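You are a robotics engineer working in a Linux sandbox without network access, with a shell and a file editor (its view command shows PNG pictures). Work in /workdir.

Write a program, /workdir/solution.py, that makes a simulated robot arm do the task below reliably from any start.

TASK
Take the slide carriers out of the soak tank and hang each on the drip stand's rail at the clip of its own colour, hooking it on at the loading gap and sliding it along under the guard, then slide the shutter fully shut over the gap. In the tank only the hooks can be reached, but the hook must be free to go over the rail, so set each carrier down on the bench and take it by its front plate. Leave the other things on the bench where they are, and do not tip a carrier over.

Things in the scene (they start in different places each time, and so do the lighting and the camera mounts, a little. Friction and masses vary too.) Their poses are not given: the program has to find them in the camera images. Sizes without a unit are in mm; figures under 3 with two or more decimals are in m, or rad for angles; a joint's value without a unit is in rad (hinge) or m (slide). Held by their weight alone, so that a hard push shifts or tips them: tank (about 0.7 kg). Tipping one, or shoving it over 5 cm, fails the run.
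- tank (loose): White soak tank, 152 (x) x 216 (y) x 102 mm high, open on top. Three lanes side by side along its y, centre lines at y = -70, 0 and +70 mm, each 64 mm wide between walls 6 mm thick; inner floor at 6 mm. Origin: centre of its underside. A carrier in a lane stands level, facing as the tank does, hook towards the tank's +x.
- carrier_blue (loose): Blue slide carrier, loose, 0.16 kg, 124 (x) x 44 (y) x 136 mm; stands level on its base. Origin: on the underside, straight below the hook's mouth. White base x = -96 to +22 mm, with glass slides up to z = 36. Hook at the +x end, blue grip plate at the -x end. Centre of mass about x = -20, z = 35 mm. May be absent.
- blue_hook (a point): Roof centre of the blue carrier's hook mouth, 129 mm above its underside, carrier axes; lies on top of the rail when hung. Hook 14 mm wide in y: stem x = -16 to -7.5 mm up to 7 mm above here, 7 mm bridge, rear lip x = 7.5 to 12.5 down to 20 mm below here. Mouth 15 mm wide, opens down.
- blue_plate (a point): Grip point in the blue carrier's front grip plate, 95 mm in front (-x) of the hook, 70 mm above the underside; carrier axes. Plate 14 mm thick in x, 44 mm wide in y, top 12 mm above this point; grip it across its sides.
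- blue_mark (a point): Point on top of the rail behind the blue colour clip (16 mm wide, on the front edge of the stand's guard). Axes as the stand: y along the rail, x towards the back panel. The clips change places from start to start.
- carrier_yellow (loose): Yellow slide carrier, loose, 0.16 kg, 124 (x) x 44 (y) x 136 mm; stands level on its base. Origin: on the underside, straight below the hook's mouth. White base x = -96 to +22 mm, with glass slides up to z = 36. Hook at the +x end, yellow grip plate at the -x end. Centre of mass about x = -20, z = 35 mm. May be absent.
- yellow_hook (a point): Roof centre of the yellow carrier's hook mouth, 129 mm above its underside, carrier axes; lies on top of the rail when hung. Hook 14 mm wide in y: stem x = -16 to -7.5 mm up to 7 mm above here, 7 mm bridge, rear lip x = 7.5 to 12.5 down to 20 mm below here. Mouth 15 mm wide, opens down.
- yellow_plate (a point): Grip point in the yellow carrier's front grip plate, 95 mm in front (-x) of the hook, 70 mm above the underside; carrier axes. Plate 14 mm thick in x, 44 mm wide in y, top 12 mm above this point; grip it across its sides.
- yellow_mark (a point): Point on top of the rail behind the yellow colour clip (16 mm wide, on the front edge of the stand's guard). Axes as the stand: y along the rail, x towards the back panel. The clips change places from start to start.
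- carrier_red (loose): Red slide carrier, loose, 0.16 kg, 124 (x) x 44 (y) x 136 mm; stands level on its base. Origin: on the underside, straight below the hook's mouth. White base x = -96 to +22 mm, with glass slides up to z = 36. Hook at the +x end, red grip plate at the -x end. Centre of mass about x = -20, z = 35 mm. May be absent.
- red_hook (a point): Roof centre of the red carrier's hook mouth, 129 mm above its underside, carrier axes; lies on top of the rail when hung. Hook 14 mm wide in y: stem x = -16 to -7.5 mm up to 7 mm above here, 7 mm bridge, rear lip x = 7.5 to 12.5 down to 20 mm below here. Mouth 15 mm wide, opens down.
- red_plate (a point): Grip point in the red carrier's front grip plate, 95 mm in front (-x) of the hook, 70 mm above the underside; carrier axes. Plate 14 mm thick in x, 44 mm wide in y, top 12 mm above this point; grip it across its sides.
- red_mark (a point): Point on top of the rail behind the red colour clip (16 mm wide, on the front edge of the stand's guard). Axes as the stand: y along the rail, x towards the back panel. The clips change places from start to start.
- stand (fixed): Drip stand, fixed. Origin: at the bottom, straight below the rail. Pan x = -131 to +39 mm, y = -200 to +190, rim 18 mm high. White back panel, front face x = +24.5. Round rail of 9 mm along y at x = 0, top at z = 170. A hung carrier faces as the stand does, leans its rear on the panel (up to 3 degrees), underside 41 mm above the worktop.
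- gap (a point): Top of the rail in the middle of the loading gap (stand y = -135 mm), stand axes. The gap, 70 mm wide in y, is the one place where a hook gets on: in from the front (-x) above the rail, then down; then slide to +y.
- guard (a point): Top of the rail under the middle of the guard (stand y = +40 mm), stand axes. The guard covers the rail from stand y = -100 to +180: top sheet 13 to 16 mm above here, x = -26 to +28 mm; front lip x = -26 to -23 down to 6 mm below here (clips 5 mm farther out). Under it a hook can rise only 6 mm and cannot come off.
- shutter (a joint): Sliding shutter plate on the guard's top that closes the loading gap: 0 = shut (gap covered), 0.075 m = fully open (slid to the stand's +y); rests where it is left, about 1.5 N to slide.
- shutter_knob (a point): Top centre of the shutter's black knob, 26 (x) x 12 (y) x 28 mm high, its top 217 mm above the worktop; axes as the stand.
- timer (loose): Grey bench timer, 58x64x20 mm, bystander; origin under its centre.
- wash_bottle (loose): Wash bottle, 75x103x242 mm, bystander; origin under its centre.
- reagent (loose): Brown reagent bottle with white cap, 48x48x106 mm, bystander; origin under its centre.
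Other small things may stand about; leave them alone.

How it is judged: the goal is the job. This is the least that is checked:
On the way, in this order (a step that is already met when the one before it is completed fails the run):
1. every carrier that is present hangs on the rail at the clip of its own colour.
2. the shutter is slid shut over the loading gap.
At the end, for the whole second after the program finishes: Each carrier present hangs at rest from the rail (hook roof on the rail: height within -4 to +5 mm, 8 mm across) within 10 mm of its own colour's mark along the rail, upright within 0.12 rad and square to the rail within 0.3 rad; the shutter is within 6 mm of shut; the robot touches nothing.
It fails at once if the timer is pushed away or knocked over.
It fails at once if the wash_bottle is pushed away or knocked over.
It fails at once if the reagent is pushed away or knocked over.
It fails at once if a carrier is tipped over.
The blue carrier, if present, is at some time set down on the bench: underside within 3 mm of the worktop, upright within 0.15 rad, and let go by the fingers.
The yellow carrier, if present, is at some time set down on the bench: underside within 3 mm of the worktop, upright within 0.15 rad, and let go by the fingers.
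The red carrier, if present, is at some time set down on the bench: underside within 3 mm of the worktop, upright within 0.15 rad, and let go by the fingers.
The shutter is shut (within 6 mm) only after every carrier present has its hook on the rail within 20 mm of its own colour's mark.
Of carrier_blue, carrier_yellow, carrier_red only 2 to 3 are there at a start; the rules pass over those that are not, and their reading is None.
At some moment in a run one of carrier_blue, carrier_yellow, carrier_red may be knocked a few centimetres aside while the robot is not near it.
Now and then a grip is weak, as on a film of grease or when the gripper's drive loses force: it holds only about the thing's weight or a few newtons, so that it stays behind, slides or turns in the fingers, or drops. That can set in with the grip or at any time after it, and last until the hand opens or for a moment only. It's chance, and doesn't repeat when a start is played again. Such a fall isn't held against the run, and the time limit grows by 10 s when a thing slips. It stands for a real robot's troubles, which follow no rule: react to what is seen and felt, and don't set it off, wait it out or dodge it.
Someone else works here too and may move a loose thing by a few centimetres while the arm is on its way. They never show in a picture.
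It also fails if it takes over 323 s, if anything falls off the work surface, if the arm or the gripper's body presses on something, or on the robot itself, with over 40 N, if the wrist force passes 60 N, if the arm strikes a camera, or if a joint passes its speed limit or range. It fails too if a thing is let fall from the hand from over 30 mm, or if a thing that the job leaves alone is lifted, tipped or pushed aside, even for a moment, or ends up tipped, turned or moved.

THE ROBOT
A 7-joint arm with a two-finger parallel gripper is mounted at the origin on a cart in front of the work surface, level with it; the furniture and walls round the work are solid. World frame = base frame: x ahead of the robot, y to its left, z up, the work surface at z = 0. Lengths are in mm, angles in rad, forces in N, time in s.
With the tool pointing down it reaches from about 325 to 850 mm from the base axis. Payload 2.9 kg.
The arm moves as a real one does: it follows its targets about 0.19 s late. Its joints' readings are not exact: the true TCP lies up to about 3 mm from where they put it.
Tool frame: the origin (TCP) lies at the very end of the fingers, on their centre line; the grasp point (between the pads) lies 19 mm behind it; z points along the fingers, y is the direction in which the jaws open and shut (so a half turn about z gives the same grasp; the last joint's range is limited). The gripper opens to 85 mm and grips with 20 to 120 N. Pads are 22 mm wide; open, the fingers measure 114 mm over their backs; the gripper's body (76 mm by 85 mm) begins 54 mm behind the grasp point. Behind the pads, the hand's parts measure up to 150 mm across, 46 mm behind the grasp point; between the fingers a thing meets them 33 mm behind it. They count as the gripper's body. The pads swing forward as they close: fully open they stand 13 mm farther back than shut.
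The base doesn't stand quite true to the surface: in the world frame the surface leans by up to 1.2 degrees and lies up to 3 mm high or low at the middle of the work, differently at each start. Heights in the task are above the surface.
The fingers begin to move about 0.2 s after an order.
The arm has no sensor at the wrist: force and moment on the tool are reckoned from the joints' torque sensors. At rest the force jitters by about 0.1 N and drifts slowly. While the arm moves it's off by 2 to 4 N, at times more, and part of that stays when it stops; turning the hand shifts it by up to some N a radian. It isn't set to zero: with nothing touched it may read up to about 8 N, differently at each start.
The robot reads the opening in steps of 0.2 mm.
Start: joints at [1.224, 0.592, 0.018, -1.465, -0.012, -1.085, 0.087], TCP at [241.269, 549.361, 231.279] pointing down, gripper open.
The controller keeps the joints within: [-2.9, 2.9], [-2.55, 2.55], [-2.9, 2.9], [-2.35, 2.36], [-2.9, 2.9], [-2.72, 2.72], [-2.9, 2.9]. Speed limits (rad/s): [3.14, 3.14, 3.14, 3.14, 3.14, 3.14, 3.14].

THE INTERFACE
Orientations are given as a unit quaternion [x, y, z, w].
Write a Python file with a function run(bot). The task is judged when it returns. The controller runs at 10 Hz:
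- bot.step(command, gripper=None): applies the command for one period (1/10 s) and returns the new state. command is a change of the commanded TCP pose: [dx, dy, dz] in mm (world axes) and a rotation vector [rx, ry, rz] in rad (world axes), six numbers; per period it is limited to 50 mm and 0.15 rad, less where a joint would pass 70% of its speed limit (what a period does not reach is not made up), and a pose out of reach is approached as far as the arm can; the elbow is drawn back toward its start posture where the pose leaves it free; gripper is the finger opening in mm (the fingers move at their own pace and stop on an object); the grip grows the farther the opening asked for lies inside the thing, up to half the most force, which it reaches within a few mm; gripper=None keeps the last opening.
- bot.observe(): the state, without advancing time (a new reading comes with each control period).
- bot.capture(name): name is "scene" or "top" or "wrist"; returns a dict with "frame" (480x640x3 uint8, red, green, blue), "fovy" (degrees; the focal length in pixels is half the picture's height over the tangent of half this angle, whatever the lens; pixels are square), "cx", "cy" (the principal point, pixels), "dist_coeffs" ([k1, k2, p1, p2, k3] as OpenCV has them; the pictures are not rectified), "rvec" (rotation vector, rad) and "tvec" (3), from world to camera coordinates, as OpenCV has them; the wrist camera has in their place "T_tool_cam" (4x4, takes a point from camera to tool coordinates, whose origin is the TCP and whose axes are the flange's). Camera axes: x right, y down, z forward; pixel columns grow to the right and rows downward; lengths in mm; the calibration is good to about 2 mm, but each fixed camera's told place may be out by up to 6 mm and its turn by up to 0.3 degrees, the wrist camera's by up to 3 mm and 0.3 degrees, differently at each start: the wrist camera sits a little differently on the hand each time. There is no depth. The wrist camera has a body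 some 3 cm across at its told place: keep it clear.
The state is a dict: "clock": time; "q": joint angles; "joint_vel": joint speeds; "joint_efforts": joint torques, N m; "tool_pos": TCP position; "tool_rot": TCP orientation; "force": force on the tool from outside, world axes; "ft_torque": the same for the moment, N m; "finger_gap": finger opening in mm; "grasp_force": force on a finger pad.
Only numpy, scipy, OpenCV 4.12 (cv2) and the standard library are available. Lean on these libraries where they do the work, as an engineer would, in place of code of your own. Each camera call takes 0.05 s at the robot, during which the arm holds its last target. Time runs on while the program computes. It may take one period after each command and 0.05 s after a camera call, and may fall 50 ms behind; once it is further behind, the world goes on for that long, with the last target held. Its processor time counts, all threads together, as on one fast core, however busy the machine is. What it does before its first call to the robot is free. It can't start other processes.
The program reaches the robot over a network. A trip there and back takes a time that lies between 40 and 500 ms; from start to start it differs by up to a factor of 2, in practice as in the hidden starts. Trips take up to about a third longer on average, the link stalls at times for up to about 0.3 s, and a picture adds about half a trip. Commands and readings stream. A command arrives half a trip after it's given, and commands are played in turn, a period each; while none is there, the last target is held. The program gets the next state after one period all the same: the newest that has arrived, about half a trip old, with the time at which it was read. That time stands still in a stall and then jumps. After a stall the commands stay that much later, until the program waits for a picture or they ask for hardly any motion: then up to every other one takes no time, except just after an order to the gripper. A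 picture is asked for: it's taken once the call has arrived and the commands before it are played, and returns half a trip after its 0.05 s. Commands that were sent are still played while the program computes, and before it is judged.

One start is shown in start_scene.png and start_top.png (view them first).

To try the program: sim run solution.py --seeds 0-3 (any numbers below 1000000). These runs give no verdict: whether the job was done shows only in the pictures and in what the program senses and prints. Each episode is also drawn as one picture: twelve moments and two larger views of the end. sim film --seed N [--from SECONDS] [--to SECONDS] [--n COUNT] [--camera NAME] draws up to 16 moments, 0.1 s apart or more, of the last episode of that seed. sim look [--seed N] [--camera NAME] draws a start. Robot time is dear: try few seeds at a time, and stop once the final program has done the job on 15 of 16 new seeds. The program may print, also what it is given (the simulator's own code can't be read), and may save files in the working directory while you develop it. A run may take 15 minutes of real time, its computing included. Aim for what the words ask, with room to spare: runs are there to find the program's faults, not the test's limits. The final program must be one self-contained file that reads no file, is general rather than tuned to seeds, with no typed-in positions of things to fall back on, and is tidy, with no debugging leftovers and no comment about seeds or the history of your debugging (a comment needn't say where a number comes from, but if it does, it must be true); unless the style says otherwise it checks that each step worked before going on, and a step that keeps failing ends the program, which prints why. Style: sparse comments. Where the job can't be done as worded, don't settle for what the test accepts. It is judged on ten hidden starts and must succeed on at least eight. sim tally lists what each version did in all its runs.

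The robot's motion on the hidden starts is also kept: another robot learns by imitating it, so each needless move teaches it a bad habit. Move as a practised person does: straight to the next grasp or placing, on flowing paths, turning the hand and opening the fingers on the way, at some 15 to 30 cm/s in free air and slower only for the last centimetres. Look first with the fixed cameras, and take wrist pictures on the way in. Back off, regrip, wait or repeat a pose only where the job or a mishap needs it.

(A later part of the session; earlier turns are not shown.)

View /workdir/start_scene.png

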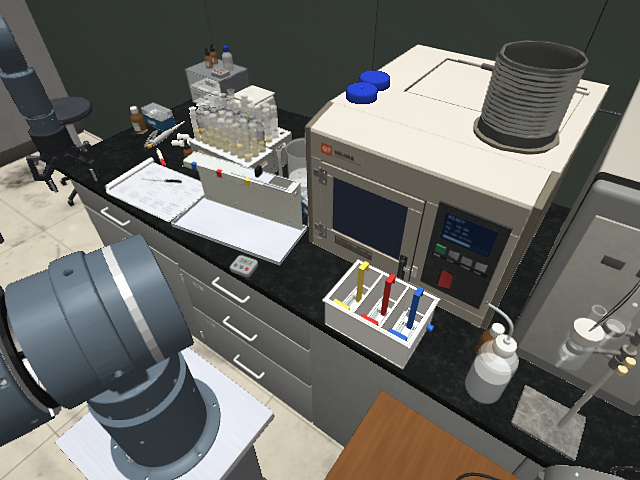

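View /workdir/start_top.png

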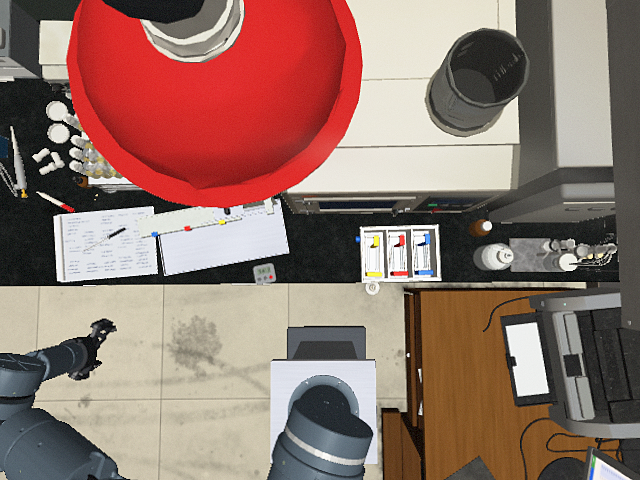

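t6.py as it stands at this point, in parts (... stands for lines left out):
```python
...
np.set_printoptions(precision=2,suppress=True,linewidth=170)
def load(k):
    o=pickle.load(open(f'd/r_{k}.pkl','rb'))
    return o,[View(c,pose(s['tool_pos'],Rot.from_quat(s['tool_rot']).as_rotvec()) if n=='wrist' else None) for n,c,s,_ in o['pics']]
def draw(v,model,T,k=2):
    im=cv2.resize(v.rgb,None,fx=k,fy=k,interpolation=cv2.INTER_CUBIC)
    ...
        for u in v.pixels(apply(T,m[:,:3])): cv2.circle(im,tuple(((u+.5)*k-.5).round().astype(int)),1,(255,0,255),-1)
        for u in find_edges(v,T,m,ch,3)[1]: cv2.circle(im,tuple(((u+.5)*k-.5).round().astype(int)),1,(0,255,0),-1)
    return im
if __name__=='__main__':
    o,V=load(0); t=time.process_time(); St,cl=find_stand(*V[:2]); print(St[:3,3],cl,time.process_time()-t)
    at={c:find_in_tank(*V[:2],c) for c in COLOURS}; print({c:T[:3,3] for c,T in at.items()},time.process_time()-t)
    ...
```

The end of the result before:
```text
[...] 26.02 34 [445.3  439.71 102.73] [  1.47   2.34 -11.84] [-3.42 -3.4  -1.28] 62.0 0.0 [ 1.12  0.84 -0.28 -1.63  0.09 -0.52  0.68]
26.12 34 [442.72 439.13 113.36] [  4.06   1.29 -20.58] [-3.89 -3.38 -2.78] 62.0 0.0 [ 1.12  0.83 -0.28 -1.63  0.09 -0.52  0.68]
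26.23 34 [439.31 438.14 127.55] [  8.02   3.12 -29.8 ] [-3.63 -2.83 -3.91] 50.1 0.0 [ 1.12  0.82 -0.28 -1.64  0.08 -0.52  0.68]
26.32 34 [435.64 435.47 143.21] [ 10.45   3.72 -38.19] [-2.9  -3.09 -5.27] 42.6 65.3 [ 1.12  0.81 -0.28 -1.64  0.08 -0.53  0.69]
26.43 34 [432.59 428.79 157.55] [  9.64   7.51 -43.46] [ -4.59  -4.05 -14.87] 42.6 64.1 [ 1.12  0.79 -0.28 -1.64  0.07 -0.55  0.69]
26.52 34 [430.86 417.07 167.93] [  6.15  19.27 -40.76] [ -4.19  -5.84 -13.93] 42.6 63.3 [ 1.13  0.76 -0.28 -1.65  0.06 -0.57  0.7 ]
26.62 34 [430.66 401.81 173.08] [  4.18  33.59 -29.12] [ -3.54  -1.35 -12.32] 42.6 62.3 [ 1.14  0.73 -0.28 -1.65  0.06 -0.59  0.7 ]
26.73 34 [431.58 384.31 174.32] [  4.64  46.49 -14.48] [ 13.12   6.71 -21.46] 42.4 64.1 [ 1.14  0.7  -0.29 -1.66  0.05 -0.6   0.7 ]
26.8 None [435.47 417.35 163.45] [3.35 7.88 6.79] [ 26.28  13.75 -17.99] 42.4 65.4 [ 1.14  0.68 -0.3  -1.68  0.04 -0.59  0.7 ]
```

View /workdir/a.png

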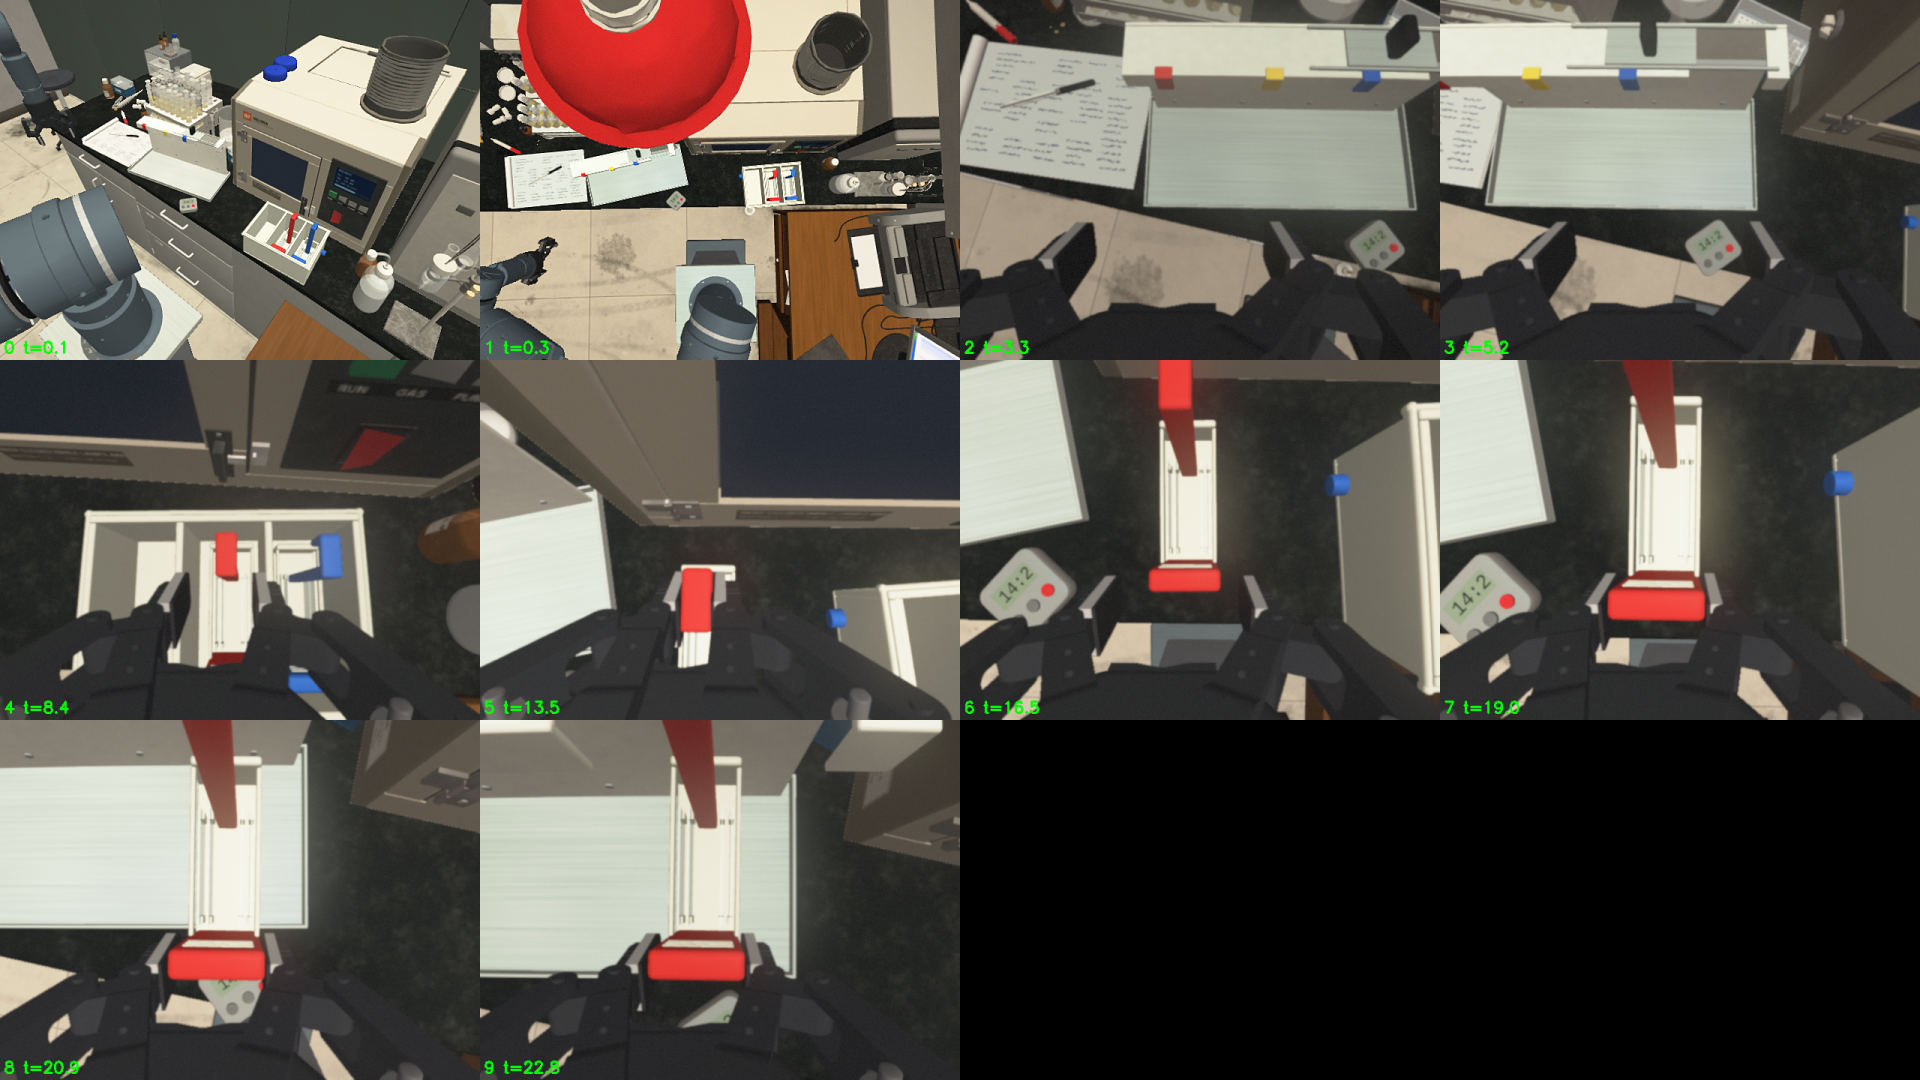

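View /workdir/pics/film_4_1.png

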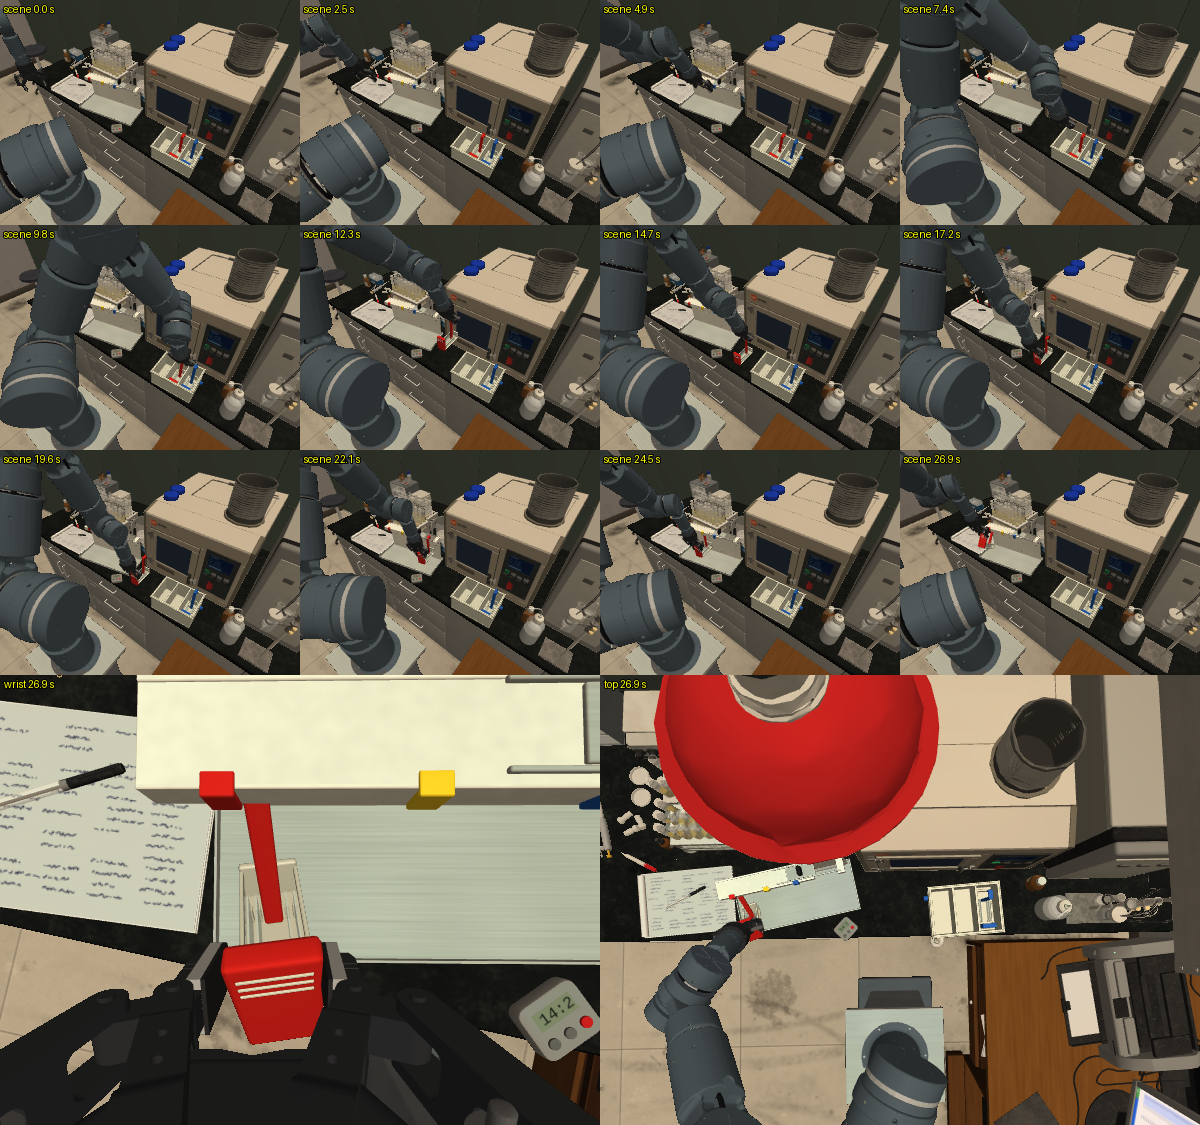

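```bash
cd /workdir; cat > t7.py <<'E'
from t6 import *; import ut
o,V=load(1); St,cl=find_stand(*V[:2]); f,cl=fit_stand(V[2:4],St,cl,24,.004); St=f.pose
def lev(T,z):
    l=inv(St)@T; return St@pose((*l[:2,3],z),(0,0,yaw_of(l)))
C=lev(find_in_tank(*V[:2],'red'),6); print(C[:3,3],np.degrees(yaw_of(C))); v=V[4]; v.mount=V[2].mount
g=search_carrier([v],'red',St,[6],yaw_of(inv(St)@C)+np.arange(-.4,.41,.1),C,70); print(g[0][:3,3],np.degrees(yaw_of(g[0])),g[1])
M=carrier_model('red'); F=fit([v],M,g[0],[8,8,0,0,0,.1],(10,5,3),(-30,0,110)); print(F.pose[:3,3],np.degrees(yaw_of(F.pose)),F.agree)
F2=fit([v],M,C,[8,8,0,0,0,.1],(16,10,5,3),(-30,0,110));print(F2.pose[:3,3],np.degrees(yaw_of(F2.pose)),F2.agree)
ut.save('a.png',np.hstack([draw(v,M,T,4)[850:1750,1000:1450] for T in (C,g[0],F.pose,F2.pose)]))
E
python3 t7.py
```

View /workdir/a.png

```text
[ 504.79 -230.12    4.52] 2.7285150700491427
[ 514.71 -231.1     4.33] 2.728515070049137 2.5667545795440674
[ 509.52 -228.06    4.43] 6.843713456507114 52
[ 499.99 -229.41    4.61] 3.4418082583704077 103
```

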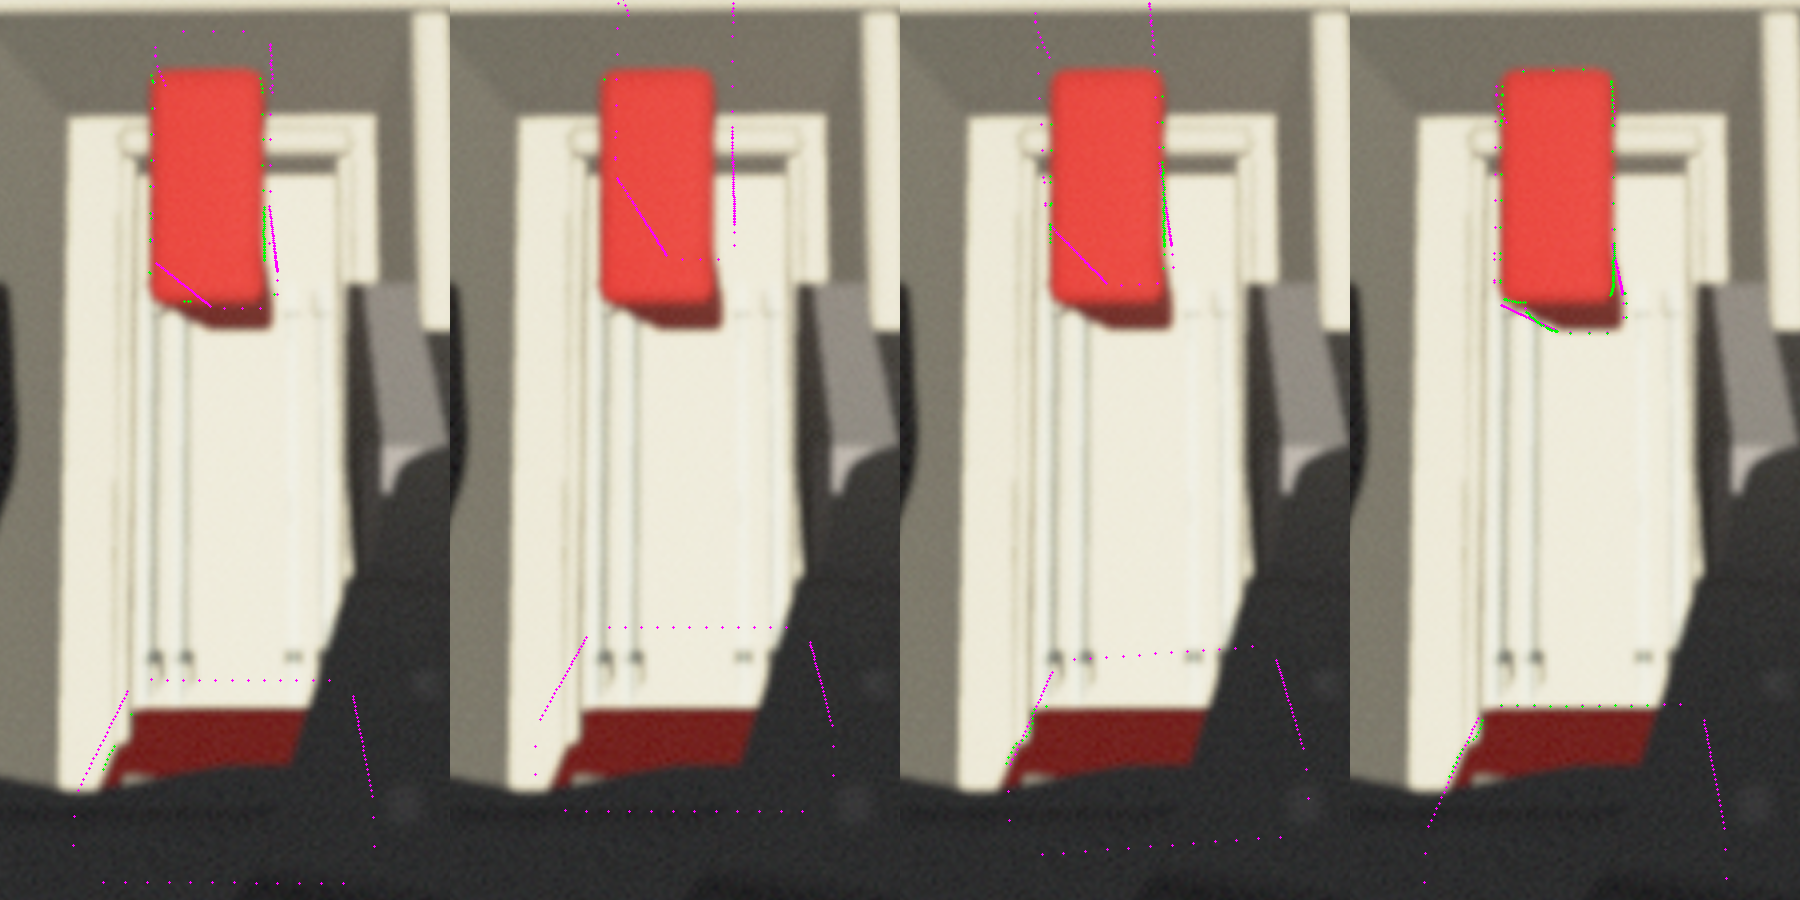

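```bash
cd /workdir; python3 - <<'E'
s=open('solution.py').read()
def sub(a,b,new):
    global s
    i=s.index(a); j=s.index(b,i) if b else len(s); s=s[:i]+new+s[j:]
def rep(a,b):
    global s
    assert a in s,a
    s=s.replace(a,b)
rep("def __init__(self, shot, tool=None, mount=np.eye(4)):\n        self.rgb, self.tool, self.cache = shot[\"frame\"], tool, {}",
    "def __init__(self, shot, mount=np.eye(4), tool=None, opening=0):\n        self.rgb, self.mount, self.tool, self.cache = shot[\"frame\"], mount, tool, {}")
rep('''        if tool is None:
            self.told''','''        self.hand = np.zeros(self.rgb.shape[:2], np.uint8)
        if tool is None:
            self.told''')
rep('''        self.mount = mount

''','''            for box, side in itertools.product(hand_boxes(opening), (1, -1)):
                corners = np.array(list(itertools.product(*zip(*box)))) * (1, side, 1)
                cv2.fillConvexPoly(self.hand, cv2.convexHull(np.int32(self.pixels(apply(tool, corners)))), 1)

''')
rep('''class View:''','''def hand_boxes(opening):
    """The parts of one half of the hand that hide things from the wrist camera, in the tool's frame."""
    y = opening / 2
    return [((-11, y + 4, -45), (13, y + 16, -8)), ((-14, y + 3, -75), (18, 75, -40)), ((-30, 0, -90), (32, 50, -72))]


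class View:''')
rep("(s > 115)","(s > 100)")
sub("def line_marks","def outline",'''def line_marks(eye, lines, step):
    """Rows of (point, tangent, outward direction) along the lines, about `step` rad apart as seen from the eye."""
    rows = []
    for a, b, out in np.array(lines, float):
        p = along(a, b, step * np.linalg.norm(b - a) / max(np.linalg.norm(unit(b - eye) - unit(a - eye)), 1e-6))
        rows.append(np.c_[p, np.tile(np.r_[unit(b - a), out], (len(p), 1))])
    return np.vstack(rows)


''')
rep("def outline(eye, boxes, step, radius=0.0, others=()):","def outline(eye, boxes, radius=0.0, others=()):")
rep("marks = line_marks(lines, step)","marks = line_marks(eye, lines, 0.008)")
rep("    good = (score.max(1) > 0) & ((found > 4) & (found < view.size - 5)).all(1)\n    return good, found[good], normal[good]",
    "    shown = ((uv > 6) & (uv < view.size - 7)).all(1) & (view.lookup(view.hand, apply(T, p)) == 0)\n    good = shown & (score.max(1) > 0) & ((found > 4) & (found < view.size - 5)).all(1)\n    return shown.sum(), p[good], found[good], normal[good]")
rep('"""Which marks have an edge within `reach` pixels, where it is, and its normal."""','"""How many marks are in view; those with an edge within `reach` pixels, the edge points and their normals."""')
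rep('''                    good, uv, normal = find_edges(view, moved, marks, channel, reach)
                    total += len(marks)
                    if good.any():
                        seen.append((view.f, mount @ view.told, marks[good, :3], slides, view.normalised(uv), normal))''',
'''                    shown, p, uv, normal = find_edges(view, moved, marks, channel, reach)
                    total += shown
                    if len(p):
                        seen.append((view.f, mount @ view.told, p, slides, view.normalised(uv), normal))''')
sub("def carrier_model","def clip_model",'''def carrier_model(colour, below=np.inf, base=False):
    def model(eye):
        marks = np.vstack([outline(eye, PLATE, 3, HOOK), outline(eye, HOOK, 1.5, PLATE)])
        return [(colour, marks[marks[:, 2] < below])] + ([("grey", line_marks(eye, BASE_END, 0.008))] if base else [])
    return model


''')
rep("outline(eye, boxes, 2))","outline(eye, boxes))")
sub("def stand_model","def fit_stand",'''def stand_model(clips):
    solids = STAND_BOXES + [((-32, y - 11, 166), (-19, y + 11, 190)) for y in clips.values()]

    def model(eye):
        marks = line_marks(eye, STAND_LINES, 0.012)
        return clip_model(clips)(eye) + [("grey", marks[~blocked(eye, marks[:, :3], solids)])]
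    return model


''')
rep("found.agree < 150","found.agree < 70")
sub("def search_carrier","def find_free_spot",'''def mismatch(views, colour, poses, on=ON_HOOK + ON_PLATE, off=OFF_HOOK + OFF_PLATE):
    """For each pose, how badly the carrier's points match the colour in the pictures."""
    points = np.einsum("nij,kj->nki", poses[:, :3, :3], np.array(on + off, float)) + poses[:, None, :3, 3]
    cost = 0
    for view in views:
        far = np.where(view.lookup(view.hand, points), 1.0, view.distance(colour, points))
        cost = cost + far[:, :len(on)].mean(1) + 3 * (far[:, len(on):] == 0).mean(1)
    return cost / len(views)


def guesses(view, colour, frame, heights, turns, near=None, within=np.inf):
    """Poses that put the hook's or the plate's top on a patch of the colour."""
    v, u = np.nonzero(cv2.erode(view.mask(colour), np.ones((2, 2))))
    turns, poses = np.array([pose(turn=t) for t in turns]), [np.zeros((0, 4, 4))]
    for z, anchor in itertools.product(heights if len(u) else (), np.array([(-2, 0, 135), (-95, 0, 81)])):
        p = view.at_height(np.c_[u, v], z + anchor[2], frame)
        if near is not None:
            p = p[np.linalg.norm(p[:, :2] - apply(inv(frame) @ near, anchor)[:2], axis=1) < within]
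        p = p[np.unique((p[:, :2] // 3) @ (1, 4096), return_index=True)[1]]
        batch = np.repeat([turns @ pose(-anchor)], len(p), 0)
        batch[..., :3, 3] += p[:, None]
        poses.append(frame @ batch.reshape(-1, 4, 4))
    return np.vstack(poses)


def best_fit(views, colour, poses, model, spread, pivot, tries=2):
    """Fit from the most promising of the poses and keep the fit that agrees best."""
    fits, cost = [Fit(None, 0, 0.0, None)], mismatch(views, colour, poses) if len(poses) else np.zeros(0)
    while len(fits) <= tries and np.isfinite(cost).any():
        T = poses[cost.argmin()]
        fits.append(fit(views, model, T, spread, (12, 6, 3), pivot))
        if fits[-1].share > 0.75:
            break
        ends = np.array([(0, 0, 135, 1), (-95, 0, 81, 1)]).T
        cost[np.abs((poses - T) @ ends).max((1, 2)) < 8] = np.inf
    return max(fits, key=lambda f: f.agree)


def find_in_tank(scene, top, colour):
    """A carrier's pose from the fixed cameras at the start, or None if it is absent."""
    blobs = top.blobs(colour, 15, 400)
    if not len(blobs):
        return None
    poses = np.array([pose((x, y, FLOOR_Z), (0, 0, yaw)) @ pose((95, 0, 0))
                      for x, y, _ in top.at_height(blobs, FLOOR_Z + 78) for yaw in np.arange(-0.8, 0.8, 0.06)])
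    cost = mismatch([scene, top], colour, poses)
    NOTE("tank", None, colour, cost.min())
    if cost.min() > 3.5:
        return None
    return fit([scene, top], carrier_model(colour), poses[cost.argmin()], [6, 6, 3, 0, 0, .06], (5, 3), (-50, 0, 100)).pose


def find_hung(view, colour, stand):
    """Where along the rail a carrier hangs, or None."""
    ys = np.arange(-175.0, 180)
    poses = np.array([stand @ pose((0, y, HUNG_Z)) @ LEANING for y in ys])
    cost = mismatch([view], colour, poses, ON_PLATE, OFF_PLATE)
    return ys[cost < cost.min() + 0.1].mean() if cost.min() < 0.7 else None


''')
rep('''FLOOR_Z, HUNG_Z,''','''ON_HOOK = [(x, y, 135) for x in (-14, -2, 10.5) for y in (-5, 5)] + [(-12, 0, 110), (-12, 0, 60)]
OFF_HOOK = [(17, 0, 135), (-2, 12, 135), (-2, -12, 135)]
ON_PLATE = [(-95, y, 81) for y in (-19, -7, 7, 19)]
OFF_PLATE = [(-95, 29, 81), (-95, -29, 81)]
FLOOR_Z, HUNG_Z,''')
rep('''def raised(T, dz):''','''def pitched(angle, about):
    return pose(about, (0, angle, 0)) @ pose(-np.array(about, float))


def raised(T, dz):''')
rep('''

# ---------------------------------------------------------------- vision''','''

LEANING = pitched(-0.022, (0, 0, 129))  # a hung carrier rests its rear on the panel


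# ---------------------------------------------------------------- vision''')
sub("class Arm:",None,'''class Arm:
    def __init__(self, bot):
        self.bot, self.state = bot, bot.observe()
        self.target = pose(START_TCP, (0, 0, yaw_of(self.tool) + np.pi)) @ pose(turn=(np.pi, 0, 0))
        self.rest_force, self.mount, self.holding, self.way_out = self.state["force"], np.eye(4), None, []

    @property
    def tool(self):
        return pose(self.state["tool_pos"], Rot.from_quat(self.state["tool_rot"]).as_rotvec())

    @property
    def push(self):
        return self.state["force"] - self.rest_force

    @property
    def emptied(self):
        return self.holding is not None and self.state["finger_gap"] < self.holding.width - 5

    def send(self, T, opening=None):
        self.state = self.bot.step(np.r_[T[:3, 3] - self.target[:3, 3], turn_of(T @ inv(self.target))], opening)
        self.target = T

    def hold(self, periods, opening=None):
        for _ in range(periods):
            self.send(self.target, opening)

    def move(self, *legs, opening=None):
        """Follow the legs, watching force and grip; the fingers take `opening` once clear of the start."""
        start, path = self.target[:3, 3], plan(self.target, [*self.way_out, *legs])
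        self.way_out = []
        for i, T in enumerate(path):
            clear = np.linalg.norm(T[:3, 3] - start) > 90 or i == len(path) - 1
            self.send(T, opening if clear else None)
            if np.linalg.norm(self.push) > FORCE_LIMIT:
                self.give_way()
                raise Mishap("the hand met an obstacle")
            if self.emptied:
                raise Mishap("it slipped out of the fingers")

    def give_way(self):
        """Take the target back to where the hand was stopped."""
        goal = self.tool[:3, 3] + 1.5 * unit(self.push)
        while (distance := np.linalg.norm(goal - self.target[:3, 3])) > 0.01:
            self.send(pose((goal - self.target[:3, 3]) * min(1, 35 / distance)) @ self.target)

    def look(self, free=True):
        """A wrist picture once the arm has caught up; `free` says that the hand touches nothing."""
        self.hold(3)
        shot = self.bot.capture("wrist")
        self.state = self.bot.observe()
        if self.emptied:
            raise Mishap("it slipped out of the fingers")
        if free:
            self.rest_force = self.state["force"]
        return View(shot, self.mount, self.tool, self.state["finger_gap"])

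    def close(self, grip):
        self.holding = grip
        for _ in range(20):
            self.hold(1, max(0, grip.width - 14))
            if self.state["grasp_force"] > 25 or self.emptied:
                break
        if abs(self.state["finger_gap"] - grip.width) > 4 or self.state["grasp_force"] < 25:
            self.release(grip.opening, 50)
            raise Mishap("the fingers got no firm grip")

    def release(self, opening, back_off=0):
        """Open the fingers; the next move begins by drawing them back by `back_off`."""
        self.holding = None
        self.hold(4, opening)
        if back_off:
            self.way_out = [(backed(self.target, back_off), 200, back_off / 2)]


# ---------------------------------------------------------------- the job

class Job:
    def __init__(self, bot):
        self.bot = bot
        fixed = {name: View(bot.capture(name)) for name in ("scene", "top")}
        self.stand, self.clips = find_stand(*fixed.values())
        found = {c: find_in_tank(*fixed.values(), c) for c in COLOURS}
        found = {c: T for c, T in found.items() if T is not None}
        if len(found) < 2:
            raise Failure("fewer than two carriers are in the pictures")
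        nearest = max(found.values(), key=lambda T: T[1, 3])
        spot = find_free_spot(fixed["top"], nearest[:3, 3], apply(self.stand, (-60, GAP_Y, 0)))
        self.arm = Arm(bot)
        self.measure_stand()
        self.mounts = {name: self.align(view) for name, view in fixed.items()}
        self.spot = self.levelled(pose(spot), 0)
        self.at = {c: self.levelled(T, FLOOR_Z) for c, T in found.items()}
        self.hung, self.set_down, self.side = {}, set(), 0.0
        NOTE("spot", self.spot)

    def levelled(self, T, z):
        """T set upright at height z above the worktop, which is the stand's base plane."""
        local = inv(self.stand) @ T
        return self.stand @ pose((*local[:2, 3], z), (0, 0, yaw_of(local)))

    def on_rail(self, y, dx=0, dz=0):
        return self.stand @ pose((dx, y, HUNG_Z + dz))

    def note_hung(self, c, y):
        self.hung[c], self.at[c] = y, self.on_rail(y) @ LEANING

    # ------------------------------------------------------------ looking

    def measure_stand(self):
        """Two wrist pictures, taken in passing, give the rail's line whatever the camera's twist."""
        views = []
        for y in (110, -90):
            self.arm.move((self.stand @ hand_pose((-165, y, 270), 0.44), FAST, 0))
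            views.append(self.arm.look())
        found, self.clips = fit_stand(views, self.stand, self.clips, 24, twist=0.004)
        if found.share < 0.6:
            raise Failure("the stand does not match the wrist pictures")
        self.stand, self.arm.mount = found.pose, views[0].mount
        NOTE("stand", self.stand, found.agree, found.share, self.clips, np.degrees(turn_of(self.arm.mount)))

    def align(self, view):
        """The correction that makes a fixed camera agree with the wrist camera about the stand."""
        seen = fit([view], stand_model(self.clips), self.stand, [5, 5, 3, 0, 0, 0], (6, 3), (0, 0, 0)).pose
        return view.told @ seen @ inv(self.stand) @ inv(view.told)

    def fixed_view(self, name):
        return View(self.bot.capture(name), self.mounts[name])

    def sight(self, view, c):
        """The carrier's pose, near where it is expected."""
        expected, local = self.at[c], inv(self.stand) @ self.at[c]
        if c in self.hung:
            poses = np.array([pose(self.stand[:3, 1] * dy) @ expected for dy in np.arange(-60, 60, 2)])
            T = poses[mismatch([view], c, poses, ON_PLATE, OFF_PLATE).argmin()]
            found = fit([view], carrier_model(c, 90), T, [1, 5, .5, .01, .015, .05], (10, 5, 3), (0, 0, 129))
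        else:
            turns = [(0, 0, a) for a in np.arange(-0.4, 0.41, 0.1)]
            poses = guesses(view, c, expected, [0], turns, expected, 70)
            found = best_fit([view], c, poses, carrier_model(c), [8, 8, 0, 0, 0, .1], (-30, 0, 110))
        NOTE("sight", None if found.pose is None else inv(expected) @ found.pose, c, found.agree, found.share)
        if found.agree < 25 or found.share < 0.45:
            raise Mishap("it is not where it was")
        return found.pose

    def in_hand(self, view, c, held):
        """The held carrier's pose in the tool's frame, and whether it has slipped from `held`."""
        grip, expected = self.arm.holding, view.tool @ held
        model, spread = carrier_model(c, base=grip is HOOK_GRIP), [4, 2, 4, .005, .05, .015]
        found = fit([view], model, expected, spread, (10, 5, 3), grip.point)
        if found.share < 0.65:
            poses = np.array([expected @ pose((dx, 0, dz)) @ pitched(a, grip.point) for dx in range(-12, 13, 3)
                              for dz in range(-30, 7, 3) for a in np.arange(-0.3, 1.3, 0.05)])
            found = max(found, best_fit([view], c, poses, model, spread, grip.point, 6), key=lambda f: f.agree)
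        now = inv(view.tool) @ found.pose
        ends = np.array([(-95, 0, 0), (0, 0, 129)])
        slip = np.linalg.norm((apply(inv(held) @ now, ends) - ends)[:, ::2], axis=1).max()
        NOTE("hand", inv(held) @ now, c, found.agree, found.share, slip, self.arm.push, self.arm.state["grasp_force"])
        if found.agree < 25:
            raise Mishap("it is no longer seen in the hand")
        return now, slip > grip.play

    def find_again(self, c):
        """Look down on the place where a carrier was lost and find out how it stands."""
        arm = self.arm
        x, y = self.at[c][:2, 3]
        arm.move((hand_pose((np.clip(x - 130, 370, 420), y, 290), 0.26), FAST, 0), opening=85)
        views = [arm.look(), self.fixed_view("scene")]
        y = find_hung(views[0], c, self.stand)
        self.hung.pop(c, None)
        if y is not None:
            self.note_hung(c, y)
            return
        turns = [(0, 0, a) for a in np.arange(-1.6, 1.6, 0.1) - yaw_of(self.stand)]
        poses = guesses(views[0], c, self.stand, [3], turns, self.at[c], 260)
        found = best_fit(views, c, poses, carrier_model(c), [8, 8, 8, .1, .1, .1], (-30, 0, 110), 6)
        NOTE("again", None if found.pose is None else inv(self.stand) @ found.pose, c, found.agree, found.share)
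        if found.share < 0.4:
            raise Failure(f"the {c} carrier is not to be seen standing upright")
        self.at[c] = self.levelled(found.pose, FLOOR_Z if self.in_tank(found.pose) else 0)

    def in_tank(self, T):
        return T[1, 3] < self.spot[1, 3] - 110

    # ------------------------------------------------------------ handling

    def take(self, c, grip):
        """Look at the carrier on the way in and grip it; returns its pose in the tool's frame."""
        arm, hand = self.arm, hand_pose(grip.point, grip.tilt)
        arm.move((backed(self.at[c] @ hand, grip.approach), FAST, 0), opening=grip.opening)
        self.at[c] = self.sight(arm.look(), c)
        if grip is PLATE_GRIP and self.hung and c not in self.hung:
            self.check_rail(self.fixed_view("top"))
        tool = self.at[c] @ hand
        arm.move((backed(tool, grip.approach - 12), BRISK, 8), (tool, SLOW, 0))
        arm.close(grip)
        return inv(arm.tool) @ self.at[c]

    def check_rail(self, view):
        for c in self.hung:
            y = find_hung(view, c, self.stand)
            NOTE("rail", None, c, None if y is None else y - self.clips[c])
            if y is not None:
                self.note_hung(c, y)

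    def bring_to_bench(self, c):
        arm = self.arm
        held = self.take(c, HOOK_GRIP)
        source, hand = self.at[c], inv(held)
        passed = any(source[1, 3] + 30 < T[1, 3] < self.spot[1, 3] for T in self.at.values())
        height = 40 + (FLOOR_Z + CARRIER_TOP if passed else TANK_TOP if self.in_tank(source) else 0)
        try:
            arm.move((self.levelled(source, height) @ hand, 200, 35), (raised(self.spot, height) @ hand, FAST, 60),
                     (raised(self.spot, 35) @ hand, 200, 0))
        finally:
            self.at[c] = arm.tool @ held
        now, slipped = self.in_hand(arm.look(), c, held)
        hand, margin = (inv(now), 3) if slipped else (hand, 0.7)
        arm.move((raised(self.spot, 12) @ hand, BRISK, 5), (raised(self.spot, margin) @ hand, 45, 0))
        arm.hold(1)
        arm.release(PLATE_GRIP.opening)
        self.at[c] = self.spot
        self.set_down.add(c)

    def hang(self, c):
        arm = self.arm
        held = self.take(c, PLATE_GRIP)
        hand = inv(held)
        arm.move((raised(arm.target, 18), BRISK, 0))
        now, slipped = self.in_hand(arm.look(), c, held)
        if slipped:
            raise Mishap("it turned in the fingers")
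        arm.move((self.on_rail(GAP_Y - 45, -55, 22) @ hand, FAST, 30), (self.on_rail(GAP_Y, -38, 27) @ hand, BRISK, 0))
        now, slipped = self.in_hand(arm.look(), c, held)
        if slipped:
            raise Mishap("it turned in the fingers")
        self.side = apply(now, PLATE_GRIP.point)[1]
        arm.move((self.on_rail(GAP_Y, 0, 27) @ hand, SLOW, 4), (self.on_rail(GAP_Y, 0, 2) @ hand, 45, 0))
        now, slipped = self.in_hand(arm.look(False), c, held)
        if slipped:
            raise Mishap("it turned in the fingers")
        self.slide(c, hand)

    def slide(self, c, hand):
        """Slide the held carrier along the rail to its clip, or as near as its neighbour allows."""
        arm = self.arm
        y = min([self.clips[c]] + [y - 78 for o, y in self.hung.items() if self.clips[o] > self.clips[c]])
        start = (inv(self.stand) @ arm.target @ inv(hand))[1, 3]
        way = np.sign(y - start) * min(abs(y - start) / 3, 12)
        arm.move((self.on_rail(start + 3 * way, 0, 2) @ hand, 100, 10), (self.on_rail(y - way, 0, 2) @ hand, BRISK, 5),
                 (self.on_rail(y, 0, 1) @ hand, 50, 0))
        arm.hold(2)
        arm.release(PLATE_GRIP.opening, 85)
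        self.note_hung(c, y)

    def inspect(self):
        """See where the carriers hang and where the shutter's knob is."""
        self.arm.move((self.stand @ hand_pose((-125, 0, 265), 0.35), FAST, 0), opening=PLATE_GRIP.opening)
        view = self.arm.look()
        self.check_rail(view)
        for c in self.hung:
            self.sight(view, c)
        knob = find_knob(view, self.stand)
        NOTE("knob", None, knob, self.side)
        return knob

    def shut(self, knob):
        arm, hand = self.arm, hand_pose(KNOB_GRIP.point, KNOB_GRIP.tilt)

        def at(y):
            return self.stand @ pose((KNOB_X, y + self.side, 0)) @ hand

        arm.move((backed(at(knob), KNOB_GRIP.approach), FAST, 20), (at(knob), SLOW, 0), opening=KNOB_GRIP.opening)
        arm.close(KNOB_GRIP)
        arm.move((at(KNOB_SHUT_Y + 12), BRISK, 5), (at(KNOB_SHUT_Y + 3), 25, 0))
        EXPERIMENT(self)
        arm.release(KNOB_GRIP.opening, 50)

    def work(self):
        for c in sorted(self.at, key=self.clips.get, reverse=True):
            self.bring_to_bench(c)
            self.hang(c)
        self.shut(self.inspect())
        self.inspect()


def NOTE(*a):
    pass


def EXPERIMENT(job):
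    pass


def run(bot):
    try:
        Job(bot).work()
    except (Failure, Mishap) as reason:
        print(f"Stopped: {reason}.")
''')
sub("Grip = namedtuple","Fit =",'''Grip = namedtuple("Grip", "point tilt width opening approach play")
HOOK_GRIP = Grip((-11, 0, 122), 0.44, 14, 34, 55, 5)
PLATE_GRIP = Grip((-95, 0, 68), 0.26, 44, 62, 48, 3.5)
KNOB_GRIP = Grip((0, 0, 216), 0.35, 12, 30, 45, 0)
''')
open('solution.py','w').write(s)
t=open('t6.py').read()
t=t.replace("View(c,pose(s['tool_pos'],Rot.from_quat(s['tool_rot']).as_rotvec()) if n=='wrist' else None)","View(c,np.eye(4),pose(s['tool_pos'],Rot.from_quat(s['tool_rot']).as_rotvec()) if n=='wrist' else None,s['finger_gap'])").replace("ch,3)[1]","ch,3)[2]")
t=t[:t.index("if __name__")]
open('t6.py','w').write(t)
E
cat > t7.py <<'E'
from t6 import *; import ut
S.NOTE=lambda tag,T,*a:print(tag,*(() if T is None else (T[:3,3],np.degrees(turn_of(T)))),*a)
o,V=load(1); St,cl=find_stand(*V[:2]); f,cl=fit_stand(V[2:4],St,cl,24,.004); St=f.pose; print(f.agree,f.share,cl)
j=Job.__new__(Job); j.stand=St;j.clips=cl;j.hung={}
for v in V[4:]: v.mount=V[2].mount
[find_in_tank(*V[:2],c) for c in COLOURS]
C=j.levelled(find_in_tank(*V[:2],'red'),6)
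rng=np.random.default_rng(0)
for i in range(6):
    j.at={'red':C@pose((*rng.uniform(-40,40,2),0),(0,0,rng.uniform(-.2,.2)))}; t=time.process_time(); T=j.sight(V[4],'red'); print('   ',T[:3,3],np.degrees(yaw_of(T)),time.process_time()-t)
o0,V0=load(0)
ims=[]
for v in (V[2],V[4],V[5],V[6],V[8],V0[-3]):
    im=v.rgb.copy(); im[v.hand>0,1]=120; ims.append(im)
ut.save('a.png',np.vstack([np.hstack(ims[:3]),np.hstack(ims[3:])]))
St,cl=find_stand(*V0[:2]);f,cl=fit_stand(V0[2:3],St,cl,24);print(cl,find_hung(V0[-3],'blue',f.pose),find_hung(V0[-1],'blue',St),find_hung(V0[-3],'yellow',f.pose))
E
python3 t7.py
```

View /workdir/a.png

```text
488 0.8066115702479338 {'blue': np.float64(-51.920418597501204), 'yellow': np.float64(34.73747332968321), 'red': np.float64(133.8027954372426)}
tank blue 1.1025624975562096
tank yellow 4.352837264537811
tank red 1.345508372783661
tank red 1.345508372783661
sight [-19.01  15.61   0.  ] [ 0.    0.   12.36] red 71 0.8987341772151899
    [ 500.03 -229.6     4.5 ] 4.290410475791555 0.042578644
sight [ 29.29 -29.88   0.  ] [ 0.    0.   -7.57] red 71 0.8987341772151899
    [ 500.03 -229.59    4.5 ] 4.331473241887568 0.031200554999999852
sight [-13.73 -17.72   0.  ] [-0.    0.    0.81] red 72 0.9113924050632911
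    [ 500.02 -229.59    4.5 ] 4.252287460456934 0.02998243299999981
sight [-33.99 -32.22  -0.  ] [-0.    0.   13.18] red 72 0.9113924050632911
    [ 500.03 -229.6     4.5 ] 4.225489419570205 0.03270131499999995
sight [-29.87  40.63  -0.  ] [-0.   -0.   -3.17] red 66 0.8354430379746836
    [ 500.03 -229.59    4.5 ] 4.54090716110215 0.033740456000000085
sight [ 20.59 -29.    -0.  ] [-0.    0.    1.04] red 69 0.8734177215189873
    [ 500.03 -229.59    4.5 ] 4.434599629305356 0.028549311999999993
{'blue': np.float64(141.99969195879902), 'yellow': np.float64(44.97833363342785), 'red': np.float64(-44.64205714892184)} 143.0 135.0 None
```

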